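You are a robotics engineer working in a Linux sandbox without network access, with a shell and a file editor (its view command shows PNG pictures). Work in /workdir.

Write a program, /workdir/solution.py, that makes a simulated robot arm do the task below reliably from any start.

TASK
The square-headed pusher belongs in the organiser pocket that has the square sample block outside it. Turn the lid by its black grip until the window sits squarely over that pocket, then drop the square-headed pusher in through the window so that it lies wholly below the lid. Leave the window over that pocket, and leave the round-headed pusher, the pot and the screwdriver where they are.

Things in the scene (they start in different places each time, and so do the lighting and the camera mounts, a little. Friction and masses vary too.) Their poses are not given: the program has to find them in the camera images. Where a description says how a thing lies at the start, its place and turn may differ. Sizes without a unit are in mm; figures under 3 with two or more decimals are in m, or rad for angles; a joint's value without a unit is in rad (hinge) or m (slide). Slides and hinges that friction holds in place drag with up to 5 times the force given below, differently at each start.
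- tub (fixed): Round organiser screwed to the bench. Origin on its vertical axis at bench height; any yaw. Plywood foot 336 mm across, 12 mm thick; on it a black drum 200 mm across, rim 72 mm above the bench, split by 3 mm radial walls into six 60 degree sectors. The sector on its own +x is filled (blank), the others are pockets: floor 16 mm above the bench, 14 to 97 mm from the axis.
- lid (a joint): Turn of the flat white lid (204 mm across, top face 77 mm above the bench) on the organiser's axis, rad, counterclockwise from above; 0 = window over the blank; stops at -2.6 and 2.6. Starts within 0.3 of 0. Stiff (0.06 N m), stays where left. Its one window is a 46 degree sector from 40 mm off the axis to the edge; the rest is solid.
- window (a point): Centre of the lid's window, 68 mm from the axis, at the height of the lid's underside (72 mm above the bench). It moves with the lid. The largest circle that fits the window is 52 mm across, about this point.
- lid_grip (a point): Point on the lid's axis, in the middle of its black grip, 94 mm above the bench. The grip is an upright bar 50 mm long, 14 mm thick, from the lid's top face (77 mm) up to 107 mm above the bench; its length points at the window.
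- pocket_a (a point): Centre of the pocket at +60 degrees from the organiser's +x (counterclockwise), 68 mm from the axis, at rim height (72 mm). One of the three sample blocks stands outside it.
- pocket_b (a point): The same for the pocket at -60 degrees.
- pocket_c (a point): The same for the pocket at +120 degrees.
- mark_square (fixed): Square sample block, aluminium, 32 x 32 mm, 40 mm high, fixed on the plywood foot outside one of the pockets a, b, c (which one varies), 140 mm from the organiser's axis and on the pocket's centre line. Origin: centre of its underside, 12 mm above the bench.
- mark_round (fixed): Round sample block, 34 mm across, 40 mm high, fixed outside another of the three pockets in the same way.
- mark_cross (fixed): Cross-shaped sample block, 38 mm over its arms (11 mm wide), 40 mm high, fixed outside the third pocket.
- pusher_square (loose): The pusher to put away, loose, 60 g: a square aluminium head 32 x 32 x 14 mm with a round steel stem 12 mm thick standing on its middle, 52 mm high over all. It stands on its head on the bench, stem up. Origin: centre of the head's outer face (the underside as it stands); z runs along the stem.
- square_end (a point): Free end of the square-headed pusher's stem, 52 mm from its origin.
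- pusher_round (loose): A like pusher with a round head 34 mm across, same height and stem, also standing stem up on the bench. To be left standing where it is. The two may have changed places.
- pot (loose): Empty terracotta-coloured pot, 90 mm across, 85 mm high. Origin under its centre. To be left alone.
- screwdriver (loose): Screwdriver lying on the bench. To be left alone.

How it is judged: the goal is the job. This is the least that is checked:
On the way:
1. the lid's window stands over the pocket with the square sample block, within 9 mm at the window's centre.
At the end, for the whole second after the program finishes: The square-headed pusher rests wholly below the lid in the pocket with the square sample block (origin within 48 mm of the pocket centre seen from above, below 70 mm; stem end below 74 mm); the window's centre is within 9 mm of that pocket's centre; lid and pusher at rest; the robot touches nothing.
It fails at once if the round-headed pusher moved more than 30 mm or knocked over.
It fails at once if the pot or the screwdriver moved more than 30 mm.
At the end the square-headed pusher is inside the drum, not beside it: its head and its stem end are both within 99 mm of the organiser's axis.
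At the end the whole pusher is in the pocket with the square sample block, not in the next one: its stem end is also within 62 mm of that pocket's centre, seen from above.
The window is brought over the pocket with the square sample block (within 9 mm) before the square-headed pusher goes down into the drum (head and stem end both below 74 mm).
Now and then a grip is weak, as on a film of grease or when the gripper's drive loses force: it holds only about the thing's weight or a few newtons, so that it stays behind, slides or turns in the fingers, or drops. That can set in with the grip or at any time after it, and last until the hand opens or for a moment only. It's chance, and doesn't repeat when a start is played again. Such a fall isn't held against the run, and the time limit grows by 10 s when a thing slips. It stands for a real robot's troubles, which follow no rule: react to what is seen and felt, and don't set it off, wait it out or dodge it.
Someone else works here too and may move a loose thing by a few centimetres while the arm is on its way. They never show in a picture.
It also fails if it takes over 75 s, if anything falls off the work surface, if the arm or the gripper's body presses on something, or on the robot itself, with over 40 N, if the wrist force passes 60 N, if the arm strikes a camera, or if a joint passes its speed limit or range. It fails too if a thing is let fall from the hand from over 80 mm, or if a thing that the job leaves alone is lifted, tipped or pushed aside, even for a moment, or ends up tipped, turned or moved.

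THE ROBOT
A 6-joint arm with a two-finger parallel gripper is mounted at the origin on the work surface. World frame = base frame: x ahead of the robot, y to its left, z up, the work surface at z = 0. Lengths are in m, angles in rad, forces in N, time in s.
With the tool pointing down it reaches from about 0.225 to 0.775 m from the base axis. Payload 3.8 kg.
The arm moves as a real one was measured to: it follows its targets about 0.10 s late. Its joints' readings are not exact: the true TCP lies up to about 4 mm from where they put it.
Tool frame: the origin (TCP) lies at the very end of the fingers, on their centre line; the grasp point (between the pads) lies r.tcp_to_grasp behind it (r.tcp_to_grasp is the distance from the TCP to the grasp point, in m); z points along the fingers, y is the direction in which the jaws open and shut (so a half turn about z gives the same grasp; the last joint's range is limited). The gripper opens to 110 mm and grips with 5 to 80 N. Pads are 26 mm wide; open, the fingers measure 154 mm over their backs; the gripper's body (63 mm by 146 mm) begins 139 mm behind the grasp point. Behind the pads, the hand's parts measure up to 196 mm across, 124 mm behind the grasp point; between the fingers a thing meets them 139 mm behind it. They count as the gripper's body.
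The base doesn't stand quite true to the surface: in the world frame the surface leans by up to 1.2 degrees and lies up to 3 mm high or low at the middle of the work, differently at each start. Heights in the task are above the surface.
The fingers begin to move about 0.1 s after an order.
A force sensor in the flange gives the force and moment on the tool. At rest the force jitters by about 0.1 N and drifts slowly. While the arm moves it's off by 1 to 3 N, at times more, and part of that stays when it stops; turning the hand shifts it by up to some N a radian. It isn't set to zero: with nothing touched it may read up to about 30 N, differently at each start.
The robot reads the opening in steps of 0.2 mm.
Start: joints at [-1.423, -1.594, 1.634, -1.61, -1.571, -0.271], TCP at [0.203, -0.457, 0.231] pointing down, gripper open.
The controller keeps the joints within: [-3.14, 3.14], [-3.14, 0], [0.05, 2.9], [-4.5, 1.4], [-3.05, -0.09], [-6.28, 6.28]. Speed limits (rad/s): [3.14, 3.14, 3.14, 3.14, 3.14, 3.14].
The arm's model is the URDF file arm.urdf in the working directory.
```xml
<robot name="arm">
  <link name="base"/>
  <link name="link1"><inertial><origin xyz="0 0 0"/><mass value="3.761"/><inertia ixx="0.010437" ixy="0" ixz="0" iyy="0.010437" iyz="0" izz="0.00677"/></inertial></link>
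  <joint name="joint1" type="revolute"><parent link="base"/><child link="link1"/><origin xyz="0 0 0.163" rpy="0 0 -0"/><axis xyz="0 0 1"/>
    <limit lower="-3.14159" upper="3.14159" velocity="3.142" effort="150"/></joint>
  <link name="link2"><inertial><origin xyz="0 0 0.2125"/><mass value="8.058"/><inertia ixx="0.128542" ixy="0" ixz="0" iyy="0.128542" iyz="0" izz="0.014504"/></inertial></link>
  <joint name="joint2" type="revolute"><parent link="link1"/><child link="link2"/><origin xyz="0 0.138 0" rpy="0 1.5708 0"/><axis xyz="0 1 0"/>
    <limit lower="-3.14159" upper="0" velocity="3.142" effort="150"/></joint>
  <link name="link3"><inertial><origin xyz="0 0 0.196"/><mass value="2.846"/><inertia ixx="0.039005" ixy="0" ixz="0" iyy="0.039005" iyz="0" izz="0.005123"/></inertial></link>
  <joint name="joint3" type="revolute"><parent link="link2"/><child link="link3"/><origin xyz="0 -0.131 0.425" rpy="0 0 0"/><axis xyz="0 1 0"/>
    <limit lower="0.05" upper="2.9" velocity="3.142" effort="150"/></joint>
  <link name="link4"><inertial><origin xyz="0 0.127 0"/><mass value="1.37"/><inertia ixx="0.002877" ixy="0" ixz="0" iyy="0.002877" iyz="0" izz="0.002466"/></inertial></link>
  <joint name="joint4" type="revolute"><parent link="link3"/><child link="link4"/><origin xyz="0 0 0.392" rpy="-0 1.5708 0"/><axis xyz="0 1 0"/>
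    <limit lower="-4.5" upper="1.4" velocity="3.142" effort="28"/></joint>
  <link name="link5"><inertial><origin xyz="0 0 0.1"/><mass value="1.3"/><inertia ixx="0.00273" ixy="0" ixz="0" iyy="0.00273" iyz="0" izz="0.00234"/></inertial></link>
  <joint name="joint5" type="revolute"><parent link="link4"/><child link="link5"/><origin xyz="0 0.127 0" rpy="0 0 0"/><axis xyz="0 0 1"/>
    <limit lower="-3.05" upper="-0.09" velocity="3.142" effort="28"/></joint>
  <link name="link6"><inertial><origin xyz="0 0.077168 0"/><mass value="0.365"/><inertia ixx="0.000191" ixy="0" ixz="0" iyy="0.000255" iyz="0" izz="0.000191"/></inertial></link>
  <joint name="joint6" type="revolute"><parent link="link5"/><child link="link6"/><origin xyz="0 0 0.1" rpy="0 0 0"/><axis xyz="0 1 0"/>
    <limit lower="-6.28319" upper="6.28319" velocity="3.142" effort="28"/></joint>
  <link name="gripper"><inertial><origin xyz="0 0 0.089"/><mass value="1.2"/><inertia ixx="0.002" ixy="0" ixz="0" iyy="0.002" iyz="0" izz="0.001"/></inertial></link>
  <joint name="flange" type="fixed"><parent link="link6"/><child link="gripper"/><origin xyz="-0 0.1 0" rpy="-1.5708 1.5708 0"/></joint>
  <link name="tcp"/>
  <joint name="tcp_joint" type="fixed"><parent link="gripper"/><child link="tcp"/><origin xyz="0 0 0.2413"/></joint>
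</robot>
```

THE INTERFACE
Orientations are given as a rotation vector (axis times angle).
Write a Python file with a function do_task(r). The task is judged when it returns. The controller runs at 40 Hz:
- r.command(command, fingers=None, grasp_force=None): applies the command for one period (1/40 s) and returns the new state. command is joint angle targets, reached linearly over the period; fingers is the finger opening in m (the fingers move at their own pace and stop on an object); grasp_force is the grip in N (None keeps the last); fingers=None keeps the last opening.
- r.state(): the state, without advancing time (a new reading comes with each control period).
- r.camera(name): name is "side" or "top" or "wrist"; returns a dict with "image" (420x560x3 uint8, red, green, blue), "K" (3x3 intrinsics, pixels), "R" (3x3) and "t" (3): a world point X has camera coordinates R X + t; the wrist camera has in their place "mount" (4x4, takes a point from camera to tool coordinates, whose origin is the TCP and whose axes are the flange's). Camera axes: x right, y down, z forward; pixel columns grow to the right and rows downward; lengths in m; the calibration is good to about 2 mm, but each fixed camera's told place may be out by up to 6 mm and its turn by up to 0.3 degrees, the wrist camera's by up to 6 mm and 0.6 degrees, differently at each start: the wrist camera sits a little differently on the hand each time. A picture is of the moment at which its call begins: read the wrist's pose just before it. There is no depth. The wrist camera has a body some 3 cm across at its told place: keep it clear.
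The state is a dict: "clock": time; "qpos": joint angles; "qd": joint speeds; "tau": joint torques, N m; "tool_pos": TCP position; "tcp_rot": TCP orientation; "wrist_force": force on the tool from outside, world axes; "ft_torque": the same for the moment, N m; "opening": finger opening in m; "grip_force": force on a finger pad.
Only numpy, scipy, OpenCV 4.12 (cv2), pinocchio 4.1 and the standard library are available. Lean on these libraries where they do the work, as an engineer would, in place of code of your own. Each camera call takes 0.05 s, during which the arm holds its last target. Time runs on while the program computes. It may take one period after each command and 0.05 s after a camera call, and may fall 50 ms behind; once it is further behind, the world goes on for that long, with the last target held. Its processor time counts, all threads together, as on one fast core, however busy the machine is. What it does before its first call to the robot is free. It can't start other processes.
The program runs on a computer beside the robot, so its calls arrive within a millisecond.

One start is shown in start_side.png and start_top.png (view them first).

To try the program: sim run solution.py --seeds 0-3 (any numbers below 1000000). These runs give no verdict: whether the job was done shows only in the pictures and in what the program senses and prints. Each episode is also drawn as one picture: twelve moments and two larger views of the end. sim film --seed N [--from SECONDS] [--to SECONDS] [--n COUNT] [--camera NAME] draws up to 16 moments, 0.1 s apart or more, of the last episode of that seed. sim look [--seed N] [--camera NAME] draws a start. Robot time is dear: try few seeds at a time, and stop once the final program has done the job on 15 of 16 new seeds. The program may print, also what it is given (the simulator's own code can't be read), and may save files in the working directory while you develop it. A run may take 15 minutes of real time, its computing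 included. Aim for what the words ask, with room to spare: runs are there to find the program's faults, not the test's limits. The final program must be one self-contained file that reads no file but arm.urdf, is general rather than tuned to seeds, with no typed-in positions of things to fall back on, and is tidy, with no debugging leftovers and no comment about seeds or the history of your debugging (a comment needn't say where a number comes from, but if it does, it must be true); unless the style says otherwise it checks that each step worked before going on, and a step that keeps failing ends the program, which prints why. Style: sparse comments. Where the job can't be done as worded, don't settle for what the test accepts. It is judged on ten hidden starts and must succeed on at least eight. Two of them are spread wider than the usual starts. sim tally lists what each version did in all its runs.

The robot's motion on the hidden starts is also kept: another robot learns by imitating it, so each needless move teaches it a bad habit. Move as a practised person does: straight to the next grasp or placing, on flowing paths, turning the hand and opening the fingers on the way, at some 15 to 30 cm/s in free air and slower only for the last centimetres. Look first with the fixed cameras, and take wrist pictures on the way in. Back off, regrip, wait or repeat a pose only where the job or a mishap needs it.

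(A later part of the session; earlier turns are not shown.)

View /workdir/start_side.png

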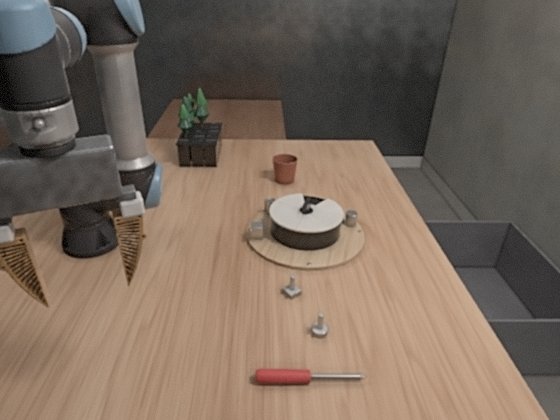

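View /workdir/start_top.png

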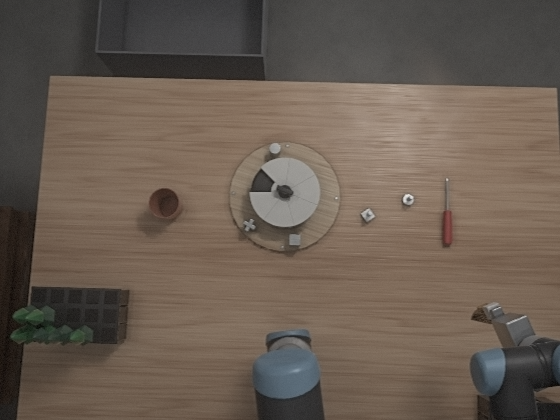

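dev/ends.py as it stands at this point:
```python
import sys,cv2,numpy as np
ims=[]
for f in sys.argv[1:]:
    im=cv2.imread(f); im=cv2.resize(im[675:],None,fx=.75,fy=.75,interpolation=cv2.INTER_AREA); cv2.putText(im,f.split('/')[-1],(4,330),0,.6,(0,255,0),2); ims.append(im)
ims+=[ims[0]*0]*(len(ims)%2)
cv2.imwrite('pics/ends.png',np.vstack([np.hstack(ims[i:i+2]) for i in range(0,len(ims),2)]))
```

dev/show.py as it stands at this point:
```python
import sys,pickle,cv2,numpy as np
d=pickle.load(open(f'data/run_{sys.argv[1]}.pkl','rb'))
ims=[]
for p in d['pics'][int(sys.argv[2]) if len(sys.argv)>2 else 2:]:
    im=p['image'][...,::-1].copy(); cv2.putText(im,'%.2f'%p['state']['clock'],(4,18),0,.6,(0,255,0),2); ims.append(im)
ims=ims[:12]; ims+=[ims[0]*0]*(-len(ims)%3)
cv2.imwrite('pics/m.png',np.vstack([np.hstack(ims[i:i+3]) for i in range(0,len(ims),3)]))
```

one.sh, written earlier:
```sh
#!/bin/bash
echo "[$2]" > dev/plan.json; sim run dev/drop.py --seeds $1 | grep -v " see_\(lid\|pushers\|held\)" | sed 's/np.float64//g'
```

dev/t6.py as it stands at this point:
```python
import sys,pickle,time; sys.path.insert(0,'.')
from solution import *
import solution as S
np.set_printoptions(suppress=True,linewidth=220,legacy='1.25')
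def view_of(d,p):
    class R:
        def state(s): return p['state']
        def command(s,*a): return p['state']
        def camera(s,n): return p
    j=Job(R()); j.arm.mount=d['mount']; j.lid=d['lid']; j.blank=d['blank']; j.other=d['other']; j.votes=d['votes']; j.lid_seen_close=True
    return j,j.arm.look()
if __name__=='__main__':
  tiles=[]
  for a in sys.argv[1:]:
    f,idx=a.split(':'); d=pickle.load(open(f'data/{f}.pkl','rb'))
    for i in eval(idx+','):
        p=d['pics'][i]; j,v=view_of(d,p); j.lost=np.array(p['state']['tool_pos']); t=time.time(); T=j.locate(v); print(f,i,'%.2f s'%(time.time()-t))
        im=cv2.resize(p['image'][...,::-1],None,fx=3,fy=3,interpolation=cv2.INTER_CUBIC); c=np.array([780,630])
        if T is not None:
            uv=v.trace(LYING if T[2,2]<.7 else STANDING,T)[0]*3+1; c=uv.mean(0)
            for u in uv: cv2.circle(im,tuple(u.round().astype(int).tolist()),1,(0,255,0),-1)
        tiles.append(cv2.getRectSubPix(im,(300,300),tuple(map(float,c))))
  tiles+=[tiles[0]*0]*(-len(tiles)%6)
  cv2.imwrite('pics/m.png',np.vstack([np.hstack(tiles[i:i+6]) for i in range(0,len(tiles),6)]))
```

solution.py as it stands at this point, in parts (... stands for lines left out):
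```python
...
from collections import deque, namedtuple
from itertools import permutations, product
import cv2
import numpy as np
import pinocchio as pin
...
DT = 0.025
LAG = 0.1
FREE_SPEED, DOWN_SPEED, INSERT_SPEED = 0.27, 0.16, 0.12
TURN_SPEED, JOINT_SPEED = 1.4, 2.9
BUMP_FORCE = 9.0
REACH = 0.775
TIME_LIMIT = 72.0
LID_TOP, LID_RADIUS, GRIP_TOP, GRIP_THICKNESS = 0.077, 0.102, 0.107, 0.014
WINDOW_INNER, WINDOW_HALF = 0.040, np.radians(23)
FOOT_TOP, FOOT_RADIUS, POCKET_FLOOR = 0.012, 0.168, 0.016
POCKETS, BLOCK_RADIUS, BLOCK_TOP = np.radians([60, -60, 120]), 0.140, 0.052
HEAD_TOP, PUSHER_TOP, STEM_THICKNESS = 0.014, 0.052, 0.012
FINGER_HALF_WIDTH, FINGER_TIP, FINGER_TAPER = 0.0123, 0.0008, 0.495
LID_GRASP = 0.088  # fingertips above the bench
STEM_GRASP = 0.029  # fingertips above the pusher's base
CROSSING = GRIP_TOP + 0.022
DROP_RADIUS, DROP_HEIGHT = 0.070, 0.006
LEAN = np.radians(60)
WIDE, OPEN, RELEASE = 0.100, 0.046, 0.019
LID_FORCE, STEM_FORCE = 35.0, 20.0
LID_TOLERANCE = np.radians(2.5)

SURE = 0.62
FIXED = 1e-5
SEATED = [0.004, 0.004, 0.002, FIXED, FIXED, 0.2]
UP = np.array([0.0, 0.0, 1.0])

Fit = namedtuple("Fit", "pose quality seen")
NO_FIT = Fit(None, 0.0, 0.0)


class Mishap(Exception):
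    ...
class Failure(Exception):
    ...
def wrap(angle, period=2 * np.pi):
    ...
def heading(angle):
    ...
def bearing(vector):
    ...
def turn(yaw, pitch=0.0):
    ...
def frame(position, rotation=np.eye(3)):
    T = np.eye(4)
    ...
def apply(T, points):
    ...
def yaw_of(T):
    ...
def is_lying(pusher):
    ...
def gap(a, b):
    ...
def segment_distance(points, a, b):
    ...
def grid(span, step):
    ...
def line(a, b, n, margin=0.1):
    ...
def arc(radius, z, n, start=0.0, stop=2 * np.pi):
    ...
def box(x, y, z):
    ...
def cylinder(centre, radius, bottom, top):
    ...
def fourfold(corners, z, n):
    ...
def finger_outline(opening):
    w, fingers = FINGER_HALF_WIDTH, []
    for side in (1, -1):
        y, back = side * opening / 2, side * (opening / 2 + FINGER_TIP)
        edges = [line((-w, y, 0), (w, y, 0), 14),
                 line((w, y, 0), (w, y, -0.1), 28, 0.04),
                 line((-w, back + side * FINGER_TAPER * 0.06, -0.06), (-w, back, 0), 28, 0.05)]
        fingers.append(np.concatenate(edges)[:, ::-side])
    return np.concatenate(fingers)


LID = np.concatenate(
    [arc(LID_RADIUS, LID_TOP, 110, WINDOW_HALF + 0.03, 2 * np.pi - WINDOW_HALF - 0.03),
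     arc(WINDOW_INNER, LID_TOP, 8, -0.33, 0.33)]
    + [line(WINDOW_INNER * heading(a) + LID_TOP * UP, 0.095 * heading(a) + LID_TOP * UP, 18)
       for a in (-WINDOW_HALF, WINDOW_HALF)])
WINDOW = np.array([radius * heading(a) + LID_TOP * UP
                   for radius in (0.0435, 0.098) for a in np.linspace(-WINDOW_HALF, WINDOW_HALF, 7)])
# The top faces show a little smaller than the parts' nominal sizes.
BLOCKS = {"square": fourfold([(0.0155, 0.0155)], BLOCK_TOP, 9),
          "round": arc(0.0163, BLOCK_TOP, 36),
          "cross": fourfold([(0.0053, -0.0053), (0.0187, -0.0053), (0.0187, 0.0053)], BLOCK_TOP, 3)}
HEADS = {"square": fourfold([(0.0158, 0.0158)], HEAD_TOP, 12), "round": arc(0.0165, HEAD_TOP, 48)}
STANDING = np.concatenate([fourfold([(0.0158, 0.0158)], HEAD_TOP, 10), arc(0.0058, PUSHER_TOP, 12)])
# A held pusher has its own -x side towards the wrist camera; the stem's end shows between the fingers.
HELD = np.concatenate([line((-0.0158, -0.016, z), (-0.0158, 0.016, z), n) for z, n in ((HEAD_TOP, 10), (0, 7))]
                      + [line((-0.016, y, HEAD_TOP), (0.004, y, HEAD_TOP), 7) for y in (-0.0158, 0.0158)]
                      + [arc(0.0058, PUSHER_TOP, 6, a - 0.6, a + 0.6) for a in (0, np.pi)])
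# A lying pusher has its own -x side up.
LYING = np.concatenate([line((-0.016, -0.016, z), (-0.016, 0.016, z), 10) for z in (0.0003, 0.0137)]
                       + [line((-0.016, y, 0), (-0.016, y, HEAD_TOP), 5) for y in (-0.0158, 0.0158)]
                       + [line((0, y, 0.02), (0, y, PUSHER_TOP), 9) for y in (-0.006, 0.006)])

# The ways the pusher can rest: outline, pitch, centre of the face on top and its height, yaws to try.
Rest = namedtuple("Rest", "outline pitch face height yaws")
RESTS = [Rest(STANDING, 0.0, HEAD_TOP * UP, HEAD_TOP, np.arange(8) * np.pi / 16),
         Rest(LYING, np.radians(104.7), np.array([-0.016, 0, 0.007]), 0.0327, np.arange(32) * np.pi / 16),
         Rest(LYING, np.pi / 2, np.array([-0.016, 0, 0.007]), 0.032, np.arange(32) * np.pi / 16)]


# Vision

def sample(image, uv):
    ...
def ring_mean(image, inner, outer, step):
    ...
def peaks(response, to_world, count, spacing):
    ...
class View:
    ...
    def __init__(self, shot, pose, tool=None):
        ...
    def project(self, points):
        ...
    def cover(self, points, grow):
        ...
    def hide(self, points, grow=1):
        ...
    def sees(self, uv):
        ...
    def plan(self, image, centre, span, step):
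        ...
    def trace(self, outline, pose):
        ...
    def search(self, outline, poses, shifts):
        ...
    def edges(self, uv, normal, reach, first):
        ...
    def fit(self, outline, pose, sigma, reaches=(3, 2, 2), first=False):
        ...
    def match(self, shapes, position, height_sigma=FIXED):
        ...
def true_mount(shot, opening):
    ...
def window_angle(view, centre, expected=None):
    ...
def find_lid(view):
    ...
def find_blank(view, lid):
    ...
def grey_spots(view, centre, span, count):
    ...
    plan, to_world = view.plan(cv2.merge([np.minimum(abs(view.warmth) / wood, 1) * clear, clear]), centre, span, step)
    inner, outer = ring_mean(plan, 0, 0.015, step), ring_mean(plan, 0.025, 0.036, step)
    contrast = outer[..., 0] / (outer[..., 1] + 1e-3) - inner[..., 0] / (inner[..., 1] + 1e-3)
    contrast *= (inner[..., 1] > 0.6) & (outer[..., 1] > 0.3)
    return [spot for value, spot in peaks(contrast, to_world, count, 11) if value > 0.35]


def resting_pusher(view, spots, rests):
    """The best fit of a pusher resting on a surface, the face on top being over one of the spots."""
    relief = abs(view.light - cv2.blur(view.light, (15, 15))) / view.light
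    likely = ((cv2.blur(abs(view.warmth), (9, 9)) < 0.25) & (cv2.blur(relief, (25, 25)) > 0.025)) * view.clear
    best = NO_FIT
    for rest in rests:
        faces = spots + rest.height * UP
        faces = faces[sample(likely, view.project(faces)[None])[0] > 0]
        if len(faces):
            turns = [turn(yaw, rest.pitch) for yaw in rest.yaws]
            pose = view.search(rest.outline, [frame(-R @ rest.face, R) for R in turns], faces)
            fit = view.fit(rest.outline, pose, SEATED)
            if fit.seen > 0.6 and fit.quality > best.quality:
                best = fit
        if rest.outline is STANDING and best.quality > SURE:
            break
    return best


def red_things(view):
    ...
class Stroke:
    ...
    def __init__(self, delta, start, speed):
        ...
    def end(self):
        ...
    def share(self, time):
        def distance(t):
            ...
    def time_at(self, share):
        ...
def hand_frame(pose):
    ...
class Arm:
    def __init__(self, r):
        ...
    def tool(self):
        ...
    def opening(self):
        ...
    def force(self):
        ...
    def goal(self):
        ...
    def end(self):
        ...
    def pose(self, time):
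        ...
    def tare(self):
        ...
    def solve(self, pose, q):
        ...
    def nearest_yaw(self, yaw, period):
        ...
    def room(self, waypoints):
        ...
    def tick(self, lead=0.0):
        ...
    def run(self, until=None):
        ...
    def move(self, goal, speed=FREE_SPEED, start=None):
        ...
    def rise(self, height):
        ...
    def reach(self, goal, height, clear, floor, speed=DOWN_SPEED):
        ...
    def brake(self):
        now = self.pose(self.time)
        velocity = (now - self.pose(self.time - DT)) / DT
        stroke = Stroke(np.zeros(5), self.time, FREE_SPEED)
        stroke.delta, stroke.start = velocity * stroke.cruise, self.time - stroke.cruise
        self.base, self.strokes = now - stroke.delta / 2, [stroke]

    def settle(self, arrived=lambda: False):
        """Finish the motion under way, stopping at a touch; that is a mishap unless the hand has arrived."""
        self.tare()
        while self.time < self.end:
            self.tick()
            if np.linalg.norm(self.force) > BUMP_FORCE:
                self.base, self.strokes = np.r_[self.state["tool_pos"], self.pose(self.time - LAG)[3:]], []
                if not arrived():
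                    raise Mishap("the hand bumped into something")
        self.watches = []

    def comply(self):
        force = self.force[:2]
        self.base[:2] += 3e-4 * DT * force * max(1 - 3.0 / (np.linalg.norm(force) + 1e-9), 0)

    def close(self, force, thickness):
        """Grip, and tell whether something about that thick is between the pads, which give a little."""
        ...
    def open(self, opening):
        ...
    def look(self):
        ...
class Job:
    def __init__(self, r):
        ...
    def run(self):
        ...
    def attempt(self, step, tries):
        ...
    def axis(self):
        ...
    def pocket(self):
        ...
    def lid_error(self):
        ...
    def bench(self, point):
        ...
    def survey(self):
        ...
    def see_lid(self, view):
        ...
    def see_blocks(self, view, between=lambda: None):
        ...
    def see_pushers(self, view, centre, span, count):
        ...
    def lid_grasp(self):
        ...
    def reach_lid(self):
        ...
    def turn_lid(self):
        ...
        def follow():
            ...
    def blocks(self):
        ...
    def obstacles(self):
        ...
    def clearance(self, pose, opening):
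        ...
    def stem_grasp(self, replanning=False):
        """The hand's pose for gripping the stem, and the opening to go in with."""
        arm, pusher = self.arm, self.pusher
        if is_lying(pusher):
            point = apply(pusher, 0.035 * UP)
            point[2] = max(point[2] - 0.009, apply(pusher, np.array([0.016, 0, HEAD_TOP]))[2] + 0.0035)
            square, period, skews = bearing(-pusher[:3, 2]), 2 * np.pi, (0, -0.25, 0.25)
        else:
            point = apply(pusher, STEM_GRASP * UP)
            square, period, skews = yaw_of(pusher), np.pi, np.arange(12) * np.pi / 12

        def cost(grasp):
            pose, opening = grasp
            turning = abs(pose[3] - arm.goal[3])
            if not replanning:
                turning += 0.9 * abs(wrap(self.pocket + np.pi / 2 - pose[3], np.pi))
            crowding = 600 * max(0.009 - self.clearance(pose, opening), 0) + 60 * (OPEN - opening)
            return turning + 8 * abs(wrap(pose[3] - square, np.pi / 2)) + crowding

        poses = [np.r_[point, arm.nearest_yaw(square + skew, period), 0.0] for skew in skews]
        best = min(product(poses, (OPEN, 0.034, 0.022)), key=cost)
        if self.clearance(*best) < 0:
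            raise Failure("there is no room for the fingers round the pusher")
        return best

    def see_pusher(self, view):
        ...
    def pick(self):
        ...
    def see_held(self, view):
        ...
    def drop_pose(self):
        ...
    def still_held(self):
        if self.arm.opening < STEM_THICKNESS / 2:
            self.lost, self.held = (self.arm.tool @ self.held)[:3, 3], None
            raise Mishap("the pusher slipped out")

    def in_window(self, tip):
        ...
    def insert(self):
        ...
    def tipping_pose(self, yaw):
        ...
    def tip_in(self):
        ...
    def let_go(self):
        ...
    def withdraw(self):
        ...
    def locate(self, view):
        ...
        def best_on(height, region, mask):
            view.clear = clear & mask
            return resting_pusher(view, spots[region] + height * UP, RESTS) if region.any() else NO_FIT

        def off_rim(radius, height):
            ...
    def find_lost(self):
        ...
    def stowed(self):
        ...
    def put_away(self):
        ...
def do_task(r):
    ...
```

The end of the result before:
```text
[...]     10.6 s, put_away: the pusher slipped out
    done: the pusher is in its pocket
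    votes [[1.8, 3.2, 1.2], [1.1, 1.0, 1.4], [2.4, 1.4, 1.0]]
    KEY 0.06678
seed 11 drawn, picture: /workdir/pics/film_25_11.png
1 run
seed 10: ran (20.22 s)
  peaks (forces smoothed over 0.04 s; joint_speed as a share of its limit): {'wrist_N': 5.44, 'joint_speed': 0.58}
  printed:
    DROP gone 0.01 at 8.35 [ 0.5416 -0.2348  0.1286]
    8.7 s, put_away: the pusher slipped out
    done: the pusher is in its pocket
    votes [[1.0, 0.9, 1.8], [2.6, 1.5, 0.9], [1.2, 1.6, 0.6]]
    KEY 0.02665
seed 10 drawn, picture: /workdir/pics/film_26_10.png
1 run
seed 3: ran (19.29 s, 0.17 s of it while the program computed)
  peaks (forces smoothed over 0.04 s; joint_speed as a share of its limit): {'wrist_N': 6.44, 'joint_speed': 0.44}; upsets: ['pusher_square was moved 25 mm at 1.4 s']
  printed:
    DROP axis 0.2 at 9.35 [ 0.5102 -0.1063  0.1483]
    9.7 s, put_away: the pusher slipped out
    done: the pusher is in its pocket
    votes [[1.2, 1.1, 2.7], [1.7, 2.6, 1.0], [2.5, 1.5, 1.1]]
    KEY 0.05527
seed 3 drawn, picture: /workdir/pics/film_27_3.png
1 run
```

```bash
cd /workdir; python3 dev/ends.py pics/film_24_9.png pics/film_25_11.png pics/film_26_10.png pics/film_27_3.png; python3 - <<'E'
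import pickle,numpy as np
np.set_printoptions(suppress=True)
for k in ('0.06250','0.06678'):
    d=pickle.load(open(f'data/run_{k}.pkl','rb')); L=d['log']; F=np.array([s['wrist_force'] for q,f,s in L]); print(k,d['lid'][:3,3].round(4),d['lid'][:2,2].round(4))
    for i in range(12,len(L)):
        df=F[i]-np.median(F[i-12:i],0); s=L[i][2]
        if np.linalg.norm(df)>7: print(round(s['clock'],2),df.round(1),(s['tool_pos']*1000).round(1),round(s['opening']*1000,1),s['grip_force'])
E
python3 dev/show.py 0.06678 7
```

View /workdir/pics/ends.png

View /workdir/pics/m.png

```text
0.06250 [ 0.543   0.0268 -0.0036] [ 0.0172 -0.0007]
3.35 [13.4  1.5 -8.5] [544.6  27.   84.4] 12.0 35.053034432348795
3.38 [ 6.7  0.6 -3.3] [544.7  27.   84.4] 12.0 35.034319518345
3.4 [ 6.9  0.6 -3.1] [544.6  27.   84.4] 12.0 35.03738006573258
3.42 [ 6.3  0.7 -3.1] [544.7  27.   84.4] 12.0 35.03687110620376
9.5 [ 1.1 -1.6 11.9] [480.9  57.2  59.2] 4.5 7.172235734760761
9.53 [-0.8 -2.3 26.3] [481.6  57.   57.3] 2.8 13.480428205803037
0.06678 [ 0.5114  0.2173 -0.0053] [-0.0022  0.0005]
13.35 [-4.2  2.7 17.6] [ 462.  -122.2   -4.3] 45.9 9.329843247542158
13.38 [-7.8  4.5 25.8] [ 462.2 -122.3   -4.6] 45.9 13.480771174072288
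13.4 [-8.2  5.1 25.7] [ 462.3 -122.4   -4.6] 45.9 13.524842061451636
13.43 [-6.5  4.3 20.2] [ 462.3 -122.4   -4.4] 45.9 10.339095270610414
13.45 [-5.5  4.1 15.7] [ 462.2 -122.3   -4.1] 45.9 7.935711625905242
13.47 [-0.3 -2.3  9.5] [ 462.3 -122.4   -4. ] 42.9 5.585642665650884
13.8 [ 0.3  0.6 -7.3] [ 462.4 -122.4   -3.2] 9.3 20.281528942723526
13.82 [-1.2  1.  -9. ] [ 462.1 -122.3   -2.6] 9.3 19.99386817216873
13.85 [-0.2  0.7 -9.5] [ 461.9 -122.2   -1.7] 9.3 19.99386584444437
13.88 [ 1.1  0.6 -9.5] [ 461.8 -122.1   -0.3] 9.3 19.993877132073976
13.9 [ 0.8  0.6 -8.7] [ 461.7 -122.1    1.6] 9.3 19.993830184685066
```

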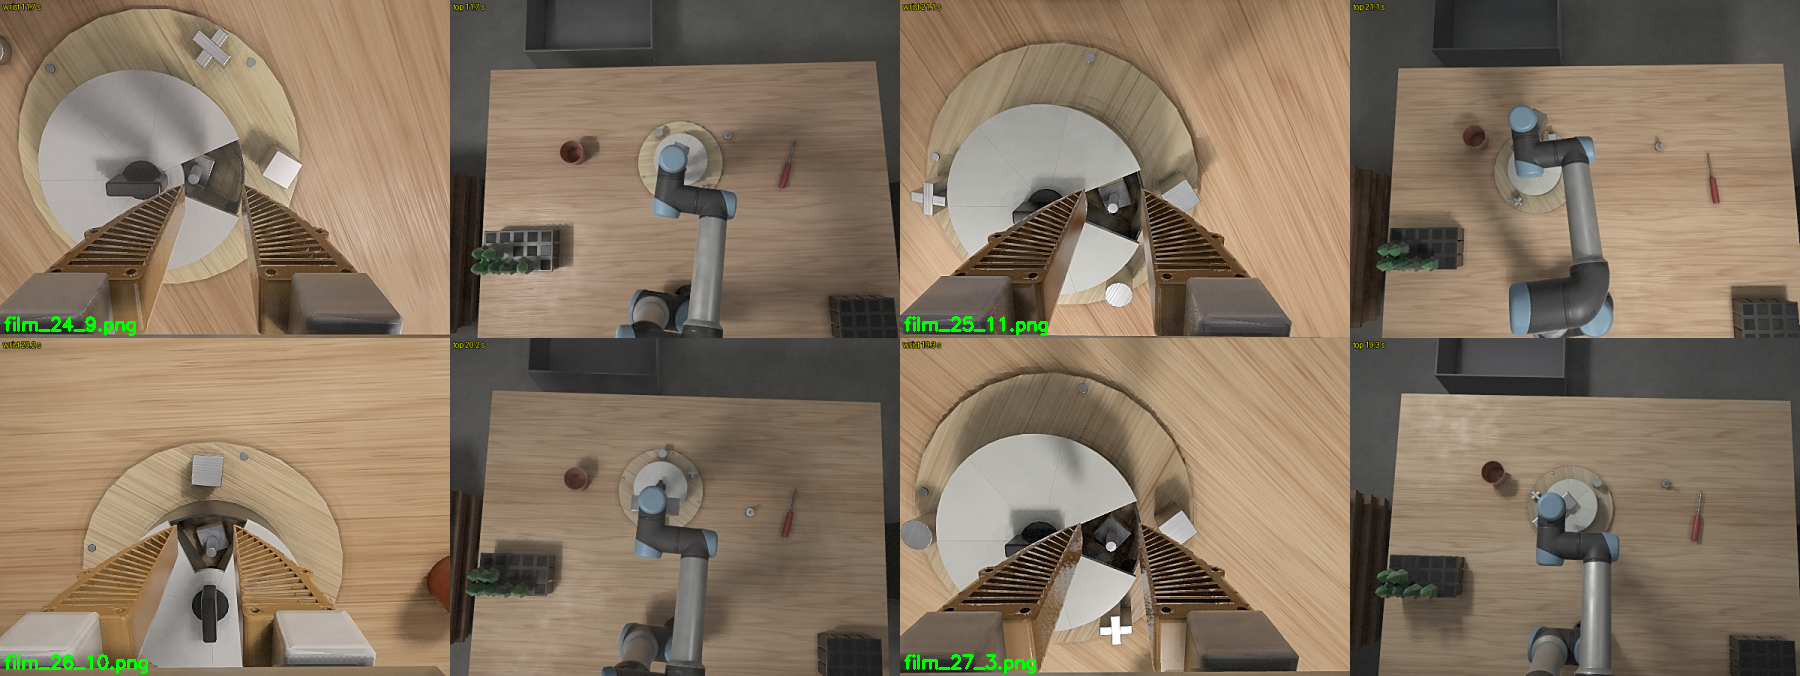

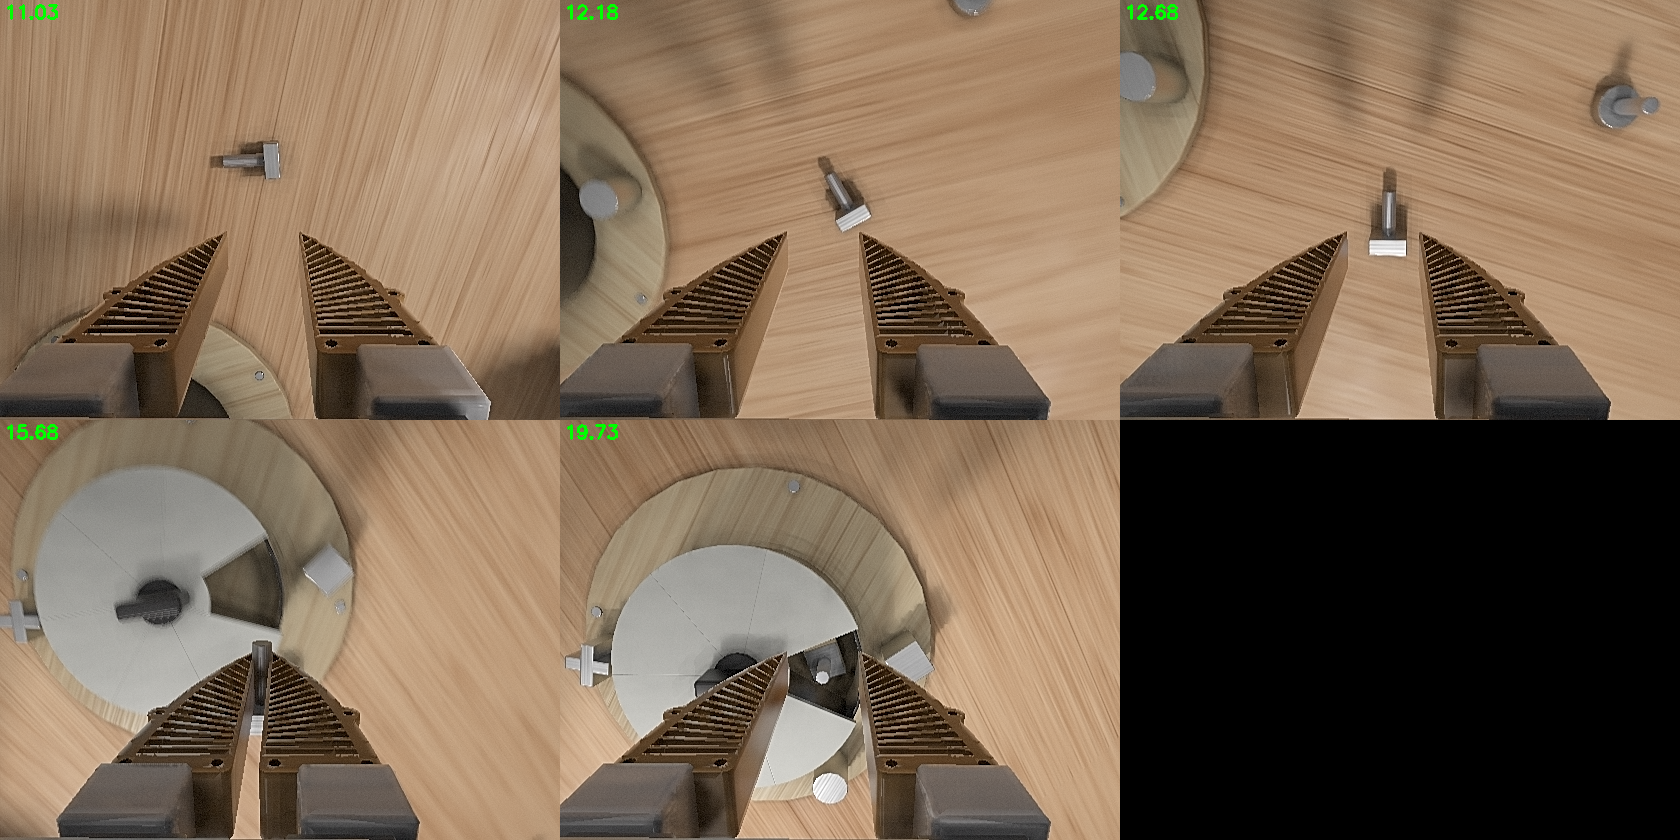

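```bash
cd /workdir; cat > dev/t9.py <<'E'
import sys; sys.path.insert(0,'dev'); from t6 import *
for f,idx in (('run_0.06678',(7,8,9)),('tip6',(7,8,9)),('tip5',(7,8,9))):
    d=pickle.load(open(f'data/{f}.pkl','rb')); T=None
    for i in idx:
        p=d['pics'][i]; j,v=view_of(d,p)
        if T is None: j.lost=p['state']['tool_pos']; T=j.locate(v)
        else: j.pusher=T; j.see_pusher(v); T=j.pusher
        j,v=view_of(d,p); j.pusher=T
        print(f,i,(T[:3,3]*1000).round(1),T[2,2].round(2),'above bench %.1f'%(1000*(T[2,3]-j.bench(T[:3,3]))),'grasp z %.1f'%(j.stem_grasp()[0][2]*1000),'q %.2f'%v.fit(LYING,T,SEATED).quality)
E
python3 dev/t9.py; python3 - <<'E'
s=open('/workdir/solution.py').read()
def rep(a,b):
    global s
    assert s.count(a)==1,a
    s=s.replace(a,b)
def between(a,b,new):
    global s
    i=s.index(a); j=s.index(b,i); s=s[:i]+new+s[j:]
rep("for z in (0.0003, 0.0137)]","for z in (0.0005, 0.0135)]")
rep("5) for y in (-0.0158, 0.0158)]\n                       + [line((0, y, 0.02), (0, y, PUSHER_TOP), 9) for y in (-0.006, 0.006)]","5) for y in (-0.0155, 0.0155)]\n                       + [line((0, y, 0.02), (0, y, PUSHER_TOP), 9) for y in (-0.0057, 0.0057)]")
rep("SEATED = [0.004, 0.004, 0.002,","SEATED = [0.004, 0.004, 0.0007,")
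between("    def settle(self","    def comply",'''    def stop(self):
        self.base, self.strokes = np.r_[self.state["tool_pos"], self.pose(self.time - LAG)[3:]], []

    def settle(self, arrived=lambda: False):
        """Finish the motion under way, stopping at a touch; that is a mishap unless the hand has arrived."""
        self.tare()
        while self.time < self.end:
            try:
                self.tick()
            except Mishap:
                self.stop()
                raise
            if np.linalg.norm(self.force) > BUMP_FORCE:
                self.stop()
                if not arrived():
                    raise Mishap("the hand bumped into something")
        self.watches = []

''')
rep("if self.arm.opening < STEM_THICKNESS / 2:","if self.arm.opening < STEM_THICKNESS - 0.0055:")
open('/workdir/solution.py','w').write(s)
E
echo; python3 dev/t9.py
```

```text
run_0.06678 7 [ 431.2 -130.6   13.5] -0.25 above bench 18.8 grasp z -2.0 q 0.77
run_0.06678 8 [ 430.8 -131.9   12.9] -0.25 above bench 18.2 grasp z -2.6 q 0.86
run_0.06678 9 [ 430.5 -132.    11.9] -0.25 above bench 17.1 grasp z -3.7 q 0.79
tip6 7 [ 553.4 -177.3   12.2] 0.0 above bench 15.8 grasp z 3.2 q 0.82
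tip6 8 [ 551.5 -177.1   12. ] 0.0 above bench 15.6 grasp z 3.0 q 0.91
tip6 9 [ 550.8 -177.3   11.4] -0.0 above bench 15.0 grasp z 2.4 q 0.87
tip5 7 [ 548.  -239.6    9.4] 0.0 above bench 15.8 grasp z 0.4 q 0.91
tip5 8 [ 548.2 -240.3    9. ] 0.0 above bench 15.4 grasp z 0.0 q 0.90
tip5 9 [ 548.3 -240.3    8.4] -0.0 above bench 14.8 grasp z -0.6 q 0.85

run_0.06678 7 [ 434.8 -129.3   10.7] -0.0 above bench 16.0 grasp z 1.7 q 0.78
run_0.06678 8 [ 434.5 -130.7   10.8] -0.0 above bench 16.0 grasp z 1.8 q 0.82
run_0.06678 9 [ 434.7 -130.6   10.8] -0.0 above bench 16.0 grasp z 1.8 q 0.79
tip6 7 [ 553.4 -177.3   12.3] 0.0 above bench 16.0 grasp z 3.3 q 0.74
tip6 8 [ 551.6 -177.2   12.4] 0.0 above bench 16.0 grasp z 3.4 q 0.85
tip6 9 [ 551.2 -177.5   12.4] 0.0 above bench 16.0 grasp z 3.4 q 0.85
tip5 7 [ 547.8 -239.5    9.6] 0.0 above bench 16.0 grasp z 0.6 q 0.87
tip5 8 [ 548.1 -240.5    9.7] 0.0 above bench 16.0 grasp z 0.7 q 0.85
tip5 9 [ 548.6 -240.8    9.7] 0.0 above bench 16.0 grasp z 0.7 q 0.82
```

```bash
cd /workdir; python3 - <<'E'
s=open('/workdir/solution.py').read()
def rep(a,b):
    global s
    assert s.count(a)==1,a
    s=s.replace(a,b)
rep("         Rest(LYING, np.radians(104.7), np.array([-0.016, 0, 0.007]), 0.0327, np.arange(32) * np.pi / 16),\n","")
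rep("""            point = apply(pusher, 0.035 * UP)
            point[2] = max(point[2] - 0.009, apply(pusher, np.array([0.016, 0, HEAD_TOP]))[2] + 0.0035)
""","""            point = apply(pusher, 0.034 * UP) - 0.0095 * UP
""")
rep("def resting_pusher(view, spots, rests):","def resting_pusher(view, spots):")
rep("for rest in rests:","for rest in RESTS:")
rep("height * UP, RESTS)","height * UP)")
rep("        if rest.outline is STANDING and best.quality > SURE:","        if best.quality > SURE:")
rep("SURE = 0.62\nFIXED = 1e-5\nSEATED","SURE = 0.62  # a fit quality that ends a search\nFIXED = 1e-5\nSEATED")
open('/workdir/solution.py','w').write(s)
E
dev/one.sh 5 '[["gone",0.04],["in",0.0]]'; dev/one.sh 12 '[["in",0.105]]'; sim run solution.py --seeds 100-105
```

```text
seed 5: ran (20.97 s)
  peaks (forces smoothed over 0.04 s; joint_speed as a share of its limit): {'wrist_N': 6.08, 'joint_speed': 0.66}
  printed:
    DROP gone 0.04 at 9.72 [ 0.5517 -0.2921  0.1348]
    10.1 s, put_away: the pusher slipped out
    done: the pusher is in its pocket
    votes [[1.7, 2.8, 0.8], [3.3, 1.8, 1.3], [0.7, 0.6, 0.8]]
    KEY 0.05229
seed 5 drawn, picture: /workdir/pics/film_28_5.png
1 run
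seed 12: ran (13.52 s, 0.05 s of it while the program computed)
  peaks (forces smoothed over 0.04 s; joint_speed as a share of its limit): {'wrist_N': 4.4, 'joint_speed': 0.44}
  printed:
    DROP in 0.105 at 11.12 [0.5956 0.1399 0.1038]
    11.4 s, put_away: the pusher slipped out
    done: the pusher is in its pocket
    votes [[2.9, 1.7, 1.2], [1.3, 1.2, 2.7], [1.1, 1.9, 0.6]]
    KEY 0.04312
seed 12 drawn, picture: /workdir/pics/film_29_12.png
1 run
seed 100: ran (13.78 s, 0.08 s of it while the program computed)
  peaks (forces smoothed over 0.04 s; joint_speed as a share of its limit): {'wrist_N': 7.79, 'joint_speed': 0.54}
  printed:
    6.9 s, put_away: the pusher is not where it was
    done: the pusher is in its pocket
seed 101: ran (13.9 s)
  peaks (forces smoothed over 0.04 s; joint_speed as a share of its limit): {'wrist_N': 3.73, 'joint_speed': 0.44}
  printed:
    done: the pusher is in its pocket
seed 102: ran (12.77 s, 0.05 s of it while the program computed)
  peaks (forces smoothed over 0.04 s; joint_speed as a share of its limit): {'wrist_N': 5.09, 'joint_speed': 0.44}; upsets: ['pusher_square was moved 26 mm at 6.2 s']
  printed:
    done: the pusher is in its pocket
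seed 103: ran (12.97 s)
  peaks (forces smoothed over 0.04 s; joint_speed as a share of its limit): {'wrist_N': 3.66, 'joint_speed': 0.44}; upsets: ['pusher_square was moved 18 mm at 1.4 s']
  printed:
    6.7 s, put_away: the pusher has moved
    done: the pusher is in its pocket
seed 104: ran (15.14 s, 0.07 s of it while the program computed)
  peaks (forces smoothed over 0.04 s; joint_speed as a share of its limit): {'wrist_N': 5.89, 'joint_speed': 0.44}
  printed:
    done: the pusher is in its pocket
seed 105: ran (14.36 s, 0.08 s of it while the program computed)
  peaks (forces smoothed over 0.04 s; joint_speed as a share of its limit): {'wrist_N': 7.27, 'joint_speed': 0.44}; upsets: ['pusher_square was moved 29 mm at 7.2 s']
  printed:
    done: the pusher is in its pocket
seed 100 drawn, picture: /workdir/pics/film_35_100.png
seed 101 drawn, picture: /workdir/pics/film_35_101.png
seed 102 drawn, picture: /workdir/pics/film_35_102.png
seed 103 drawn, picture: /workdir/pics/film_35_103.png
seed 104 drawn, picture: /workdir/pics/film_35_104.png
seed 105 drawn, picture: /workdir/pics/film_35_105.png
6 run
```

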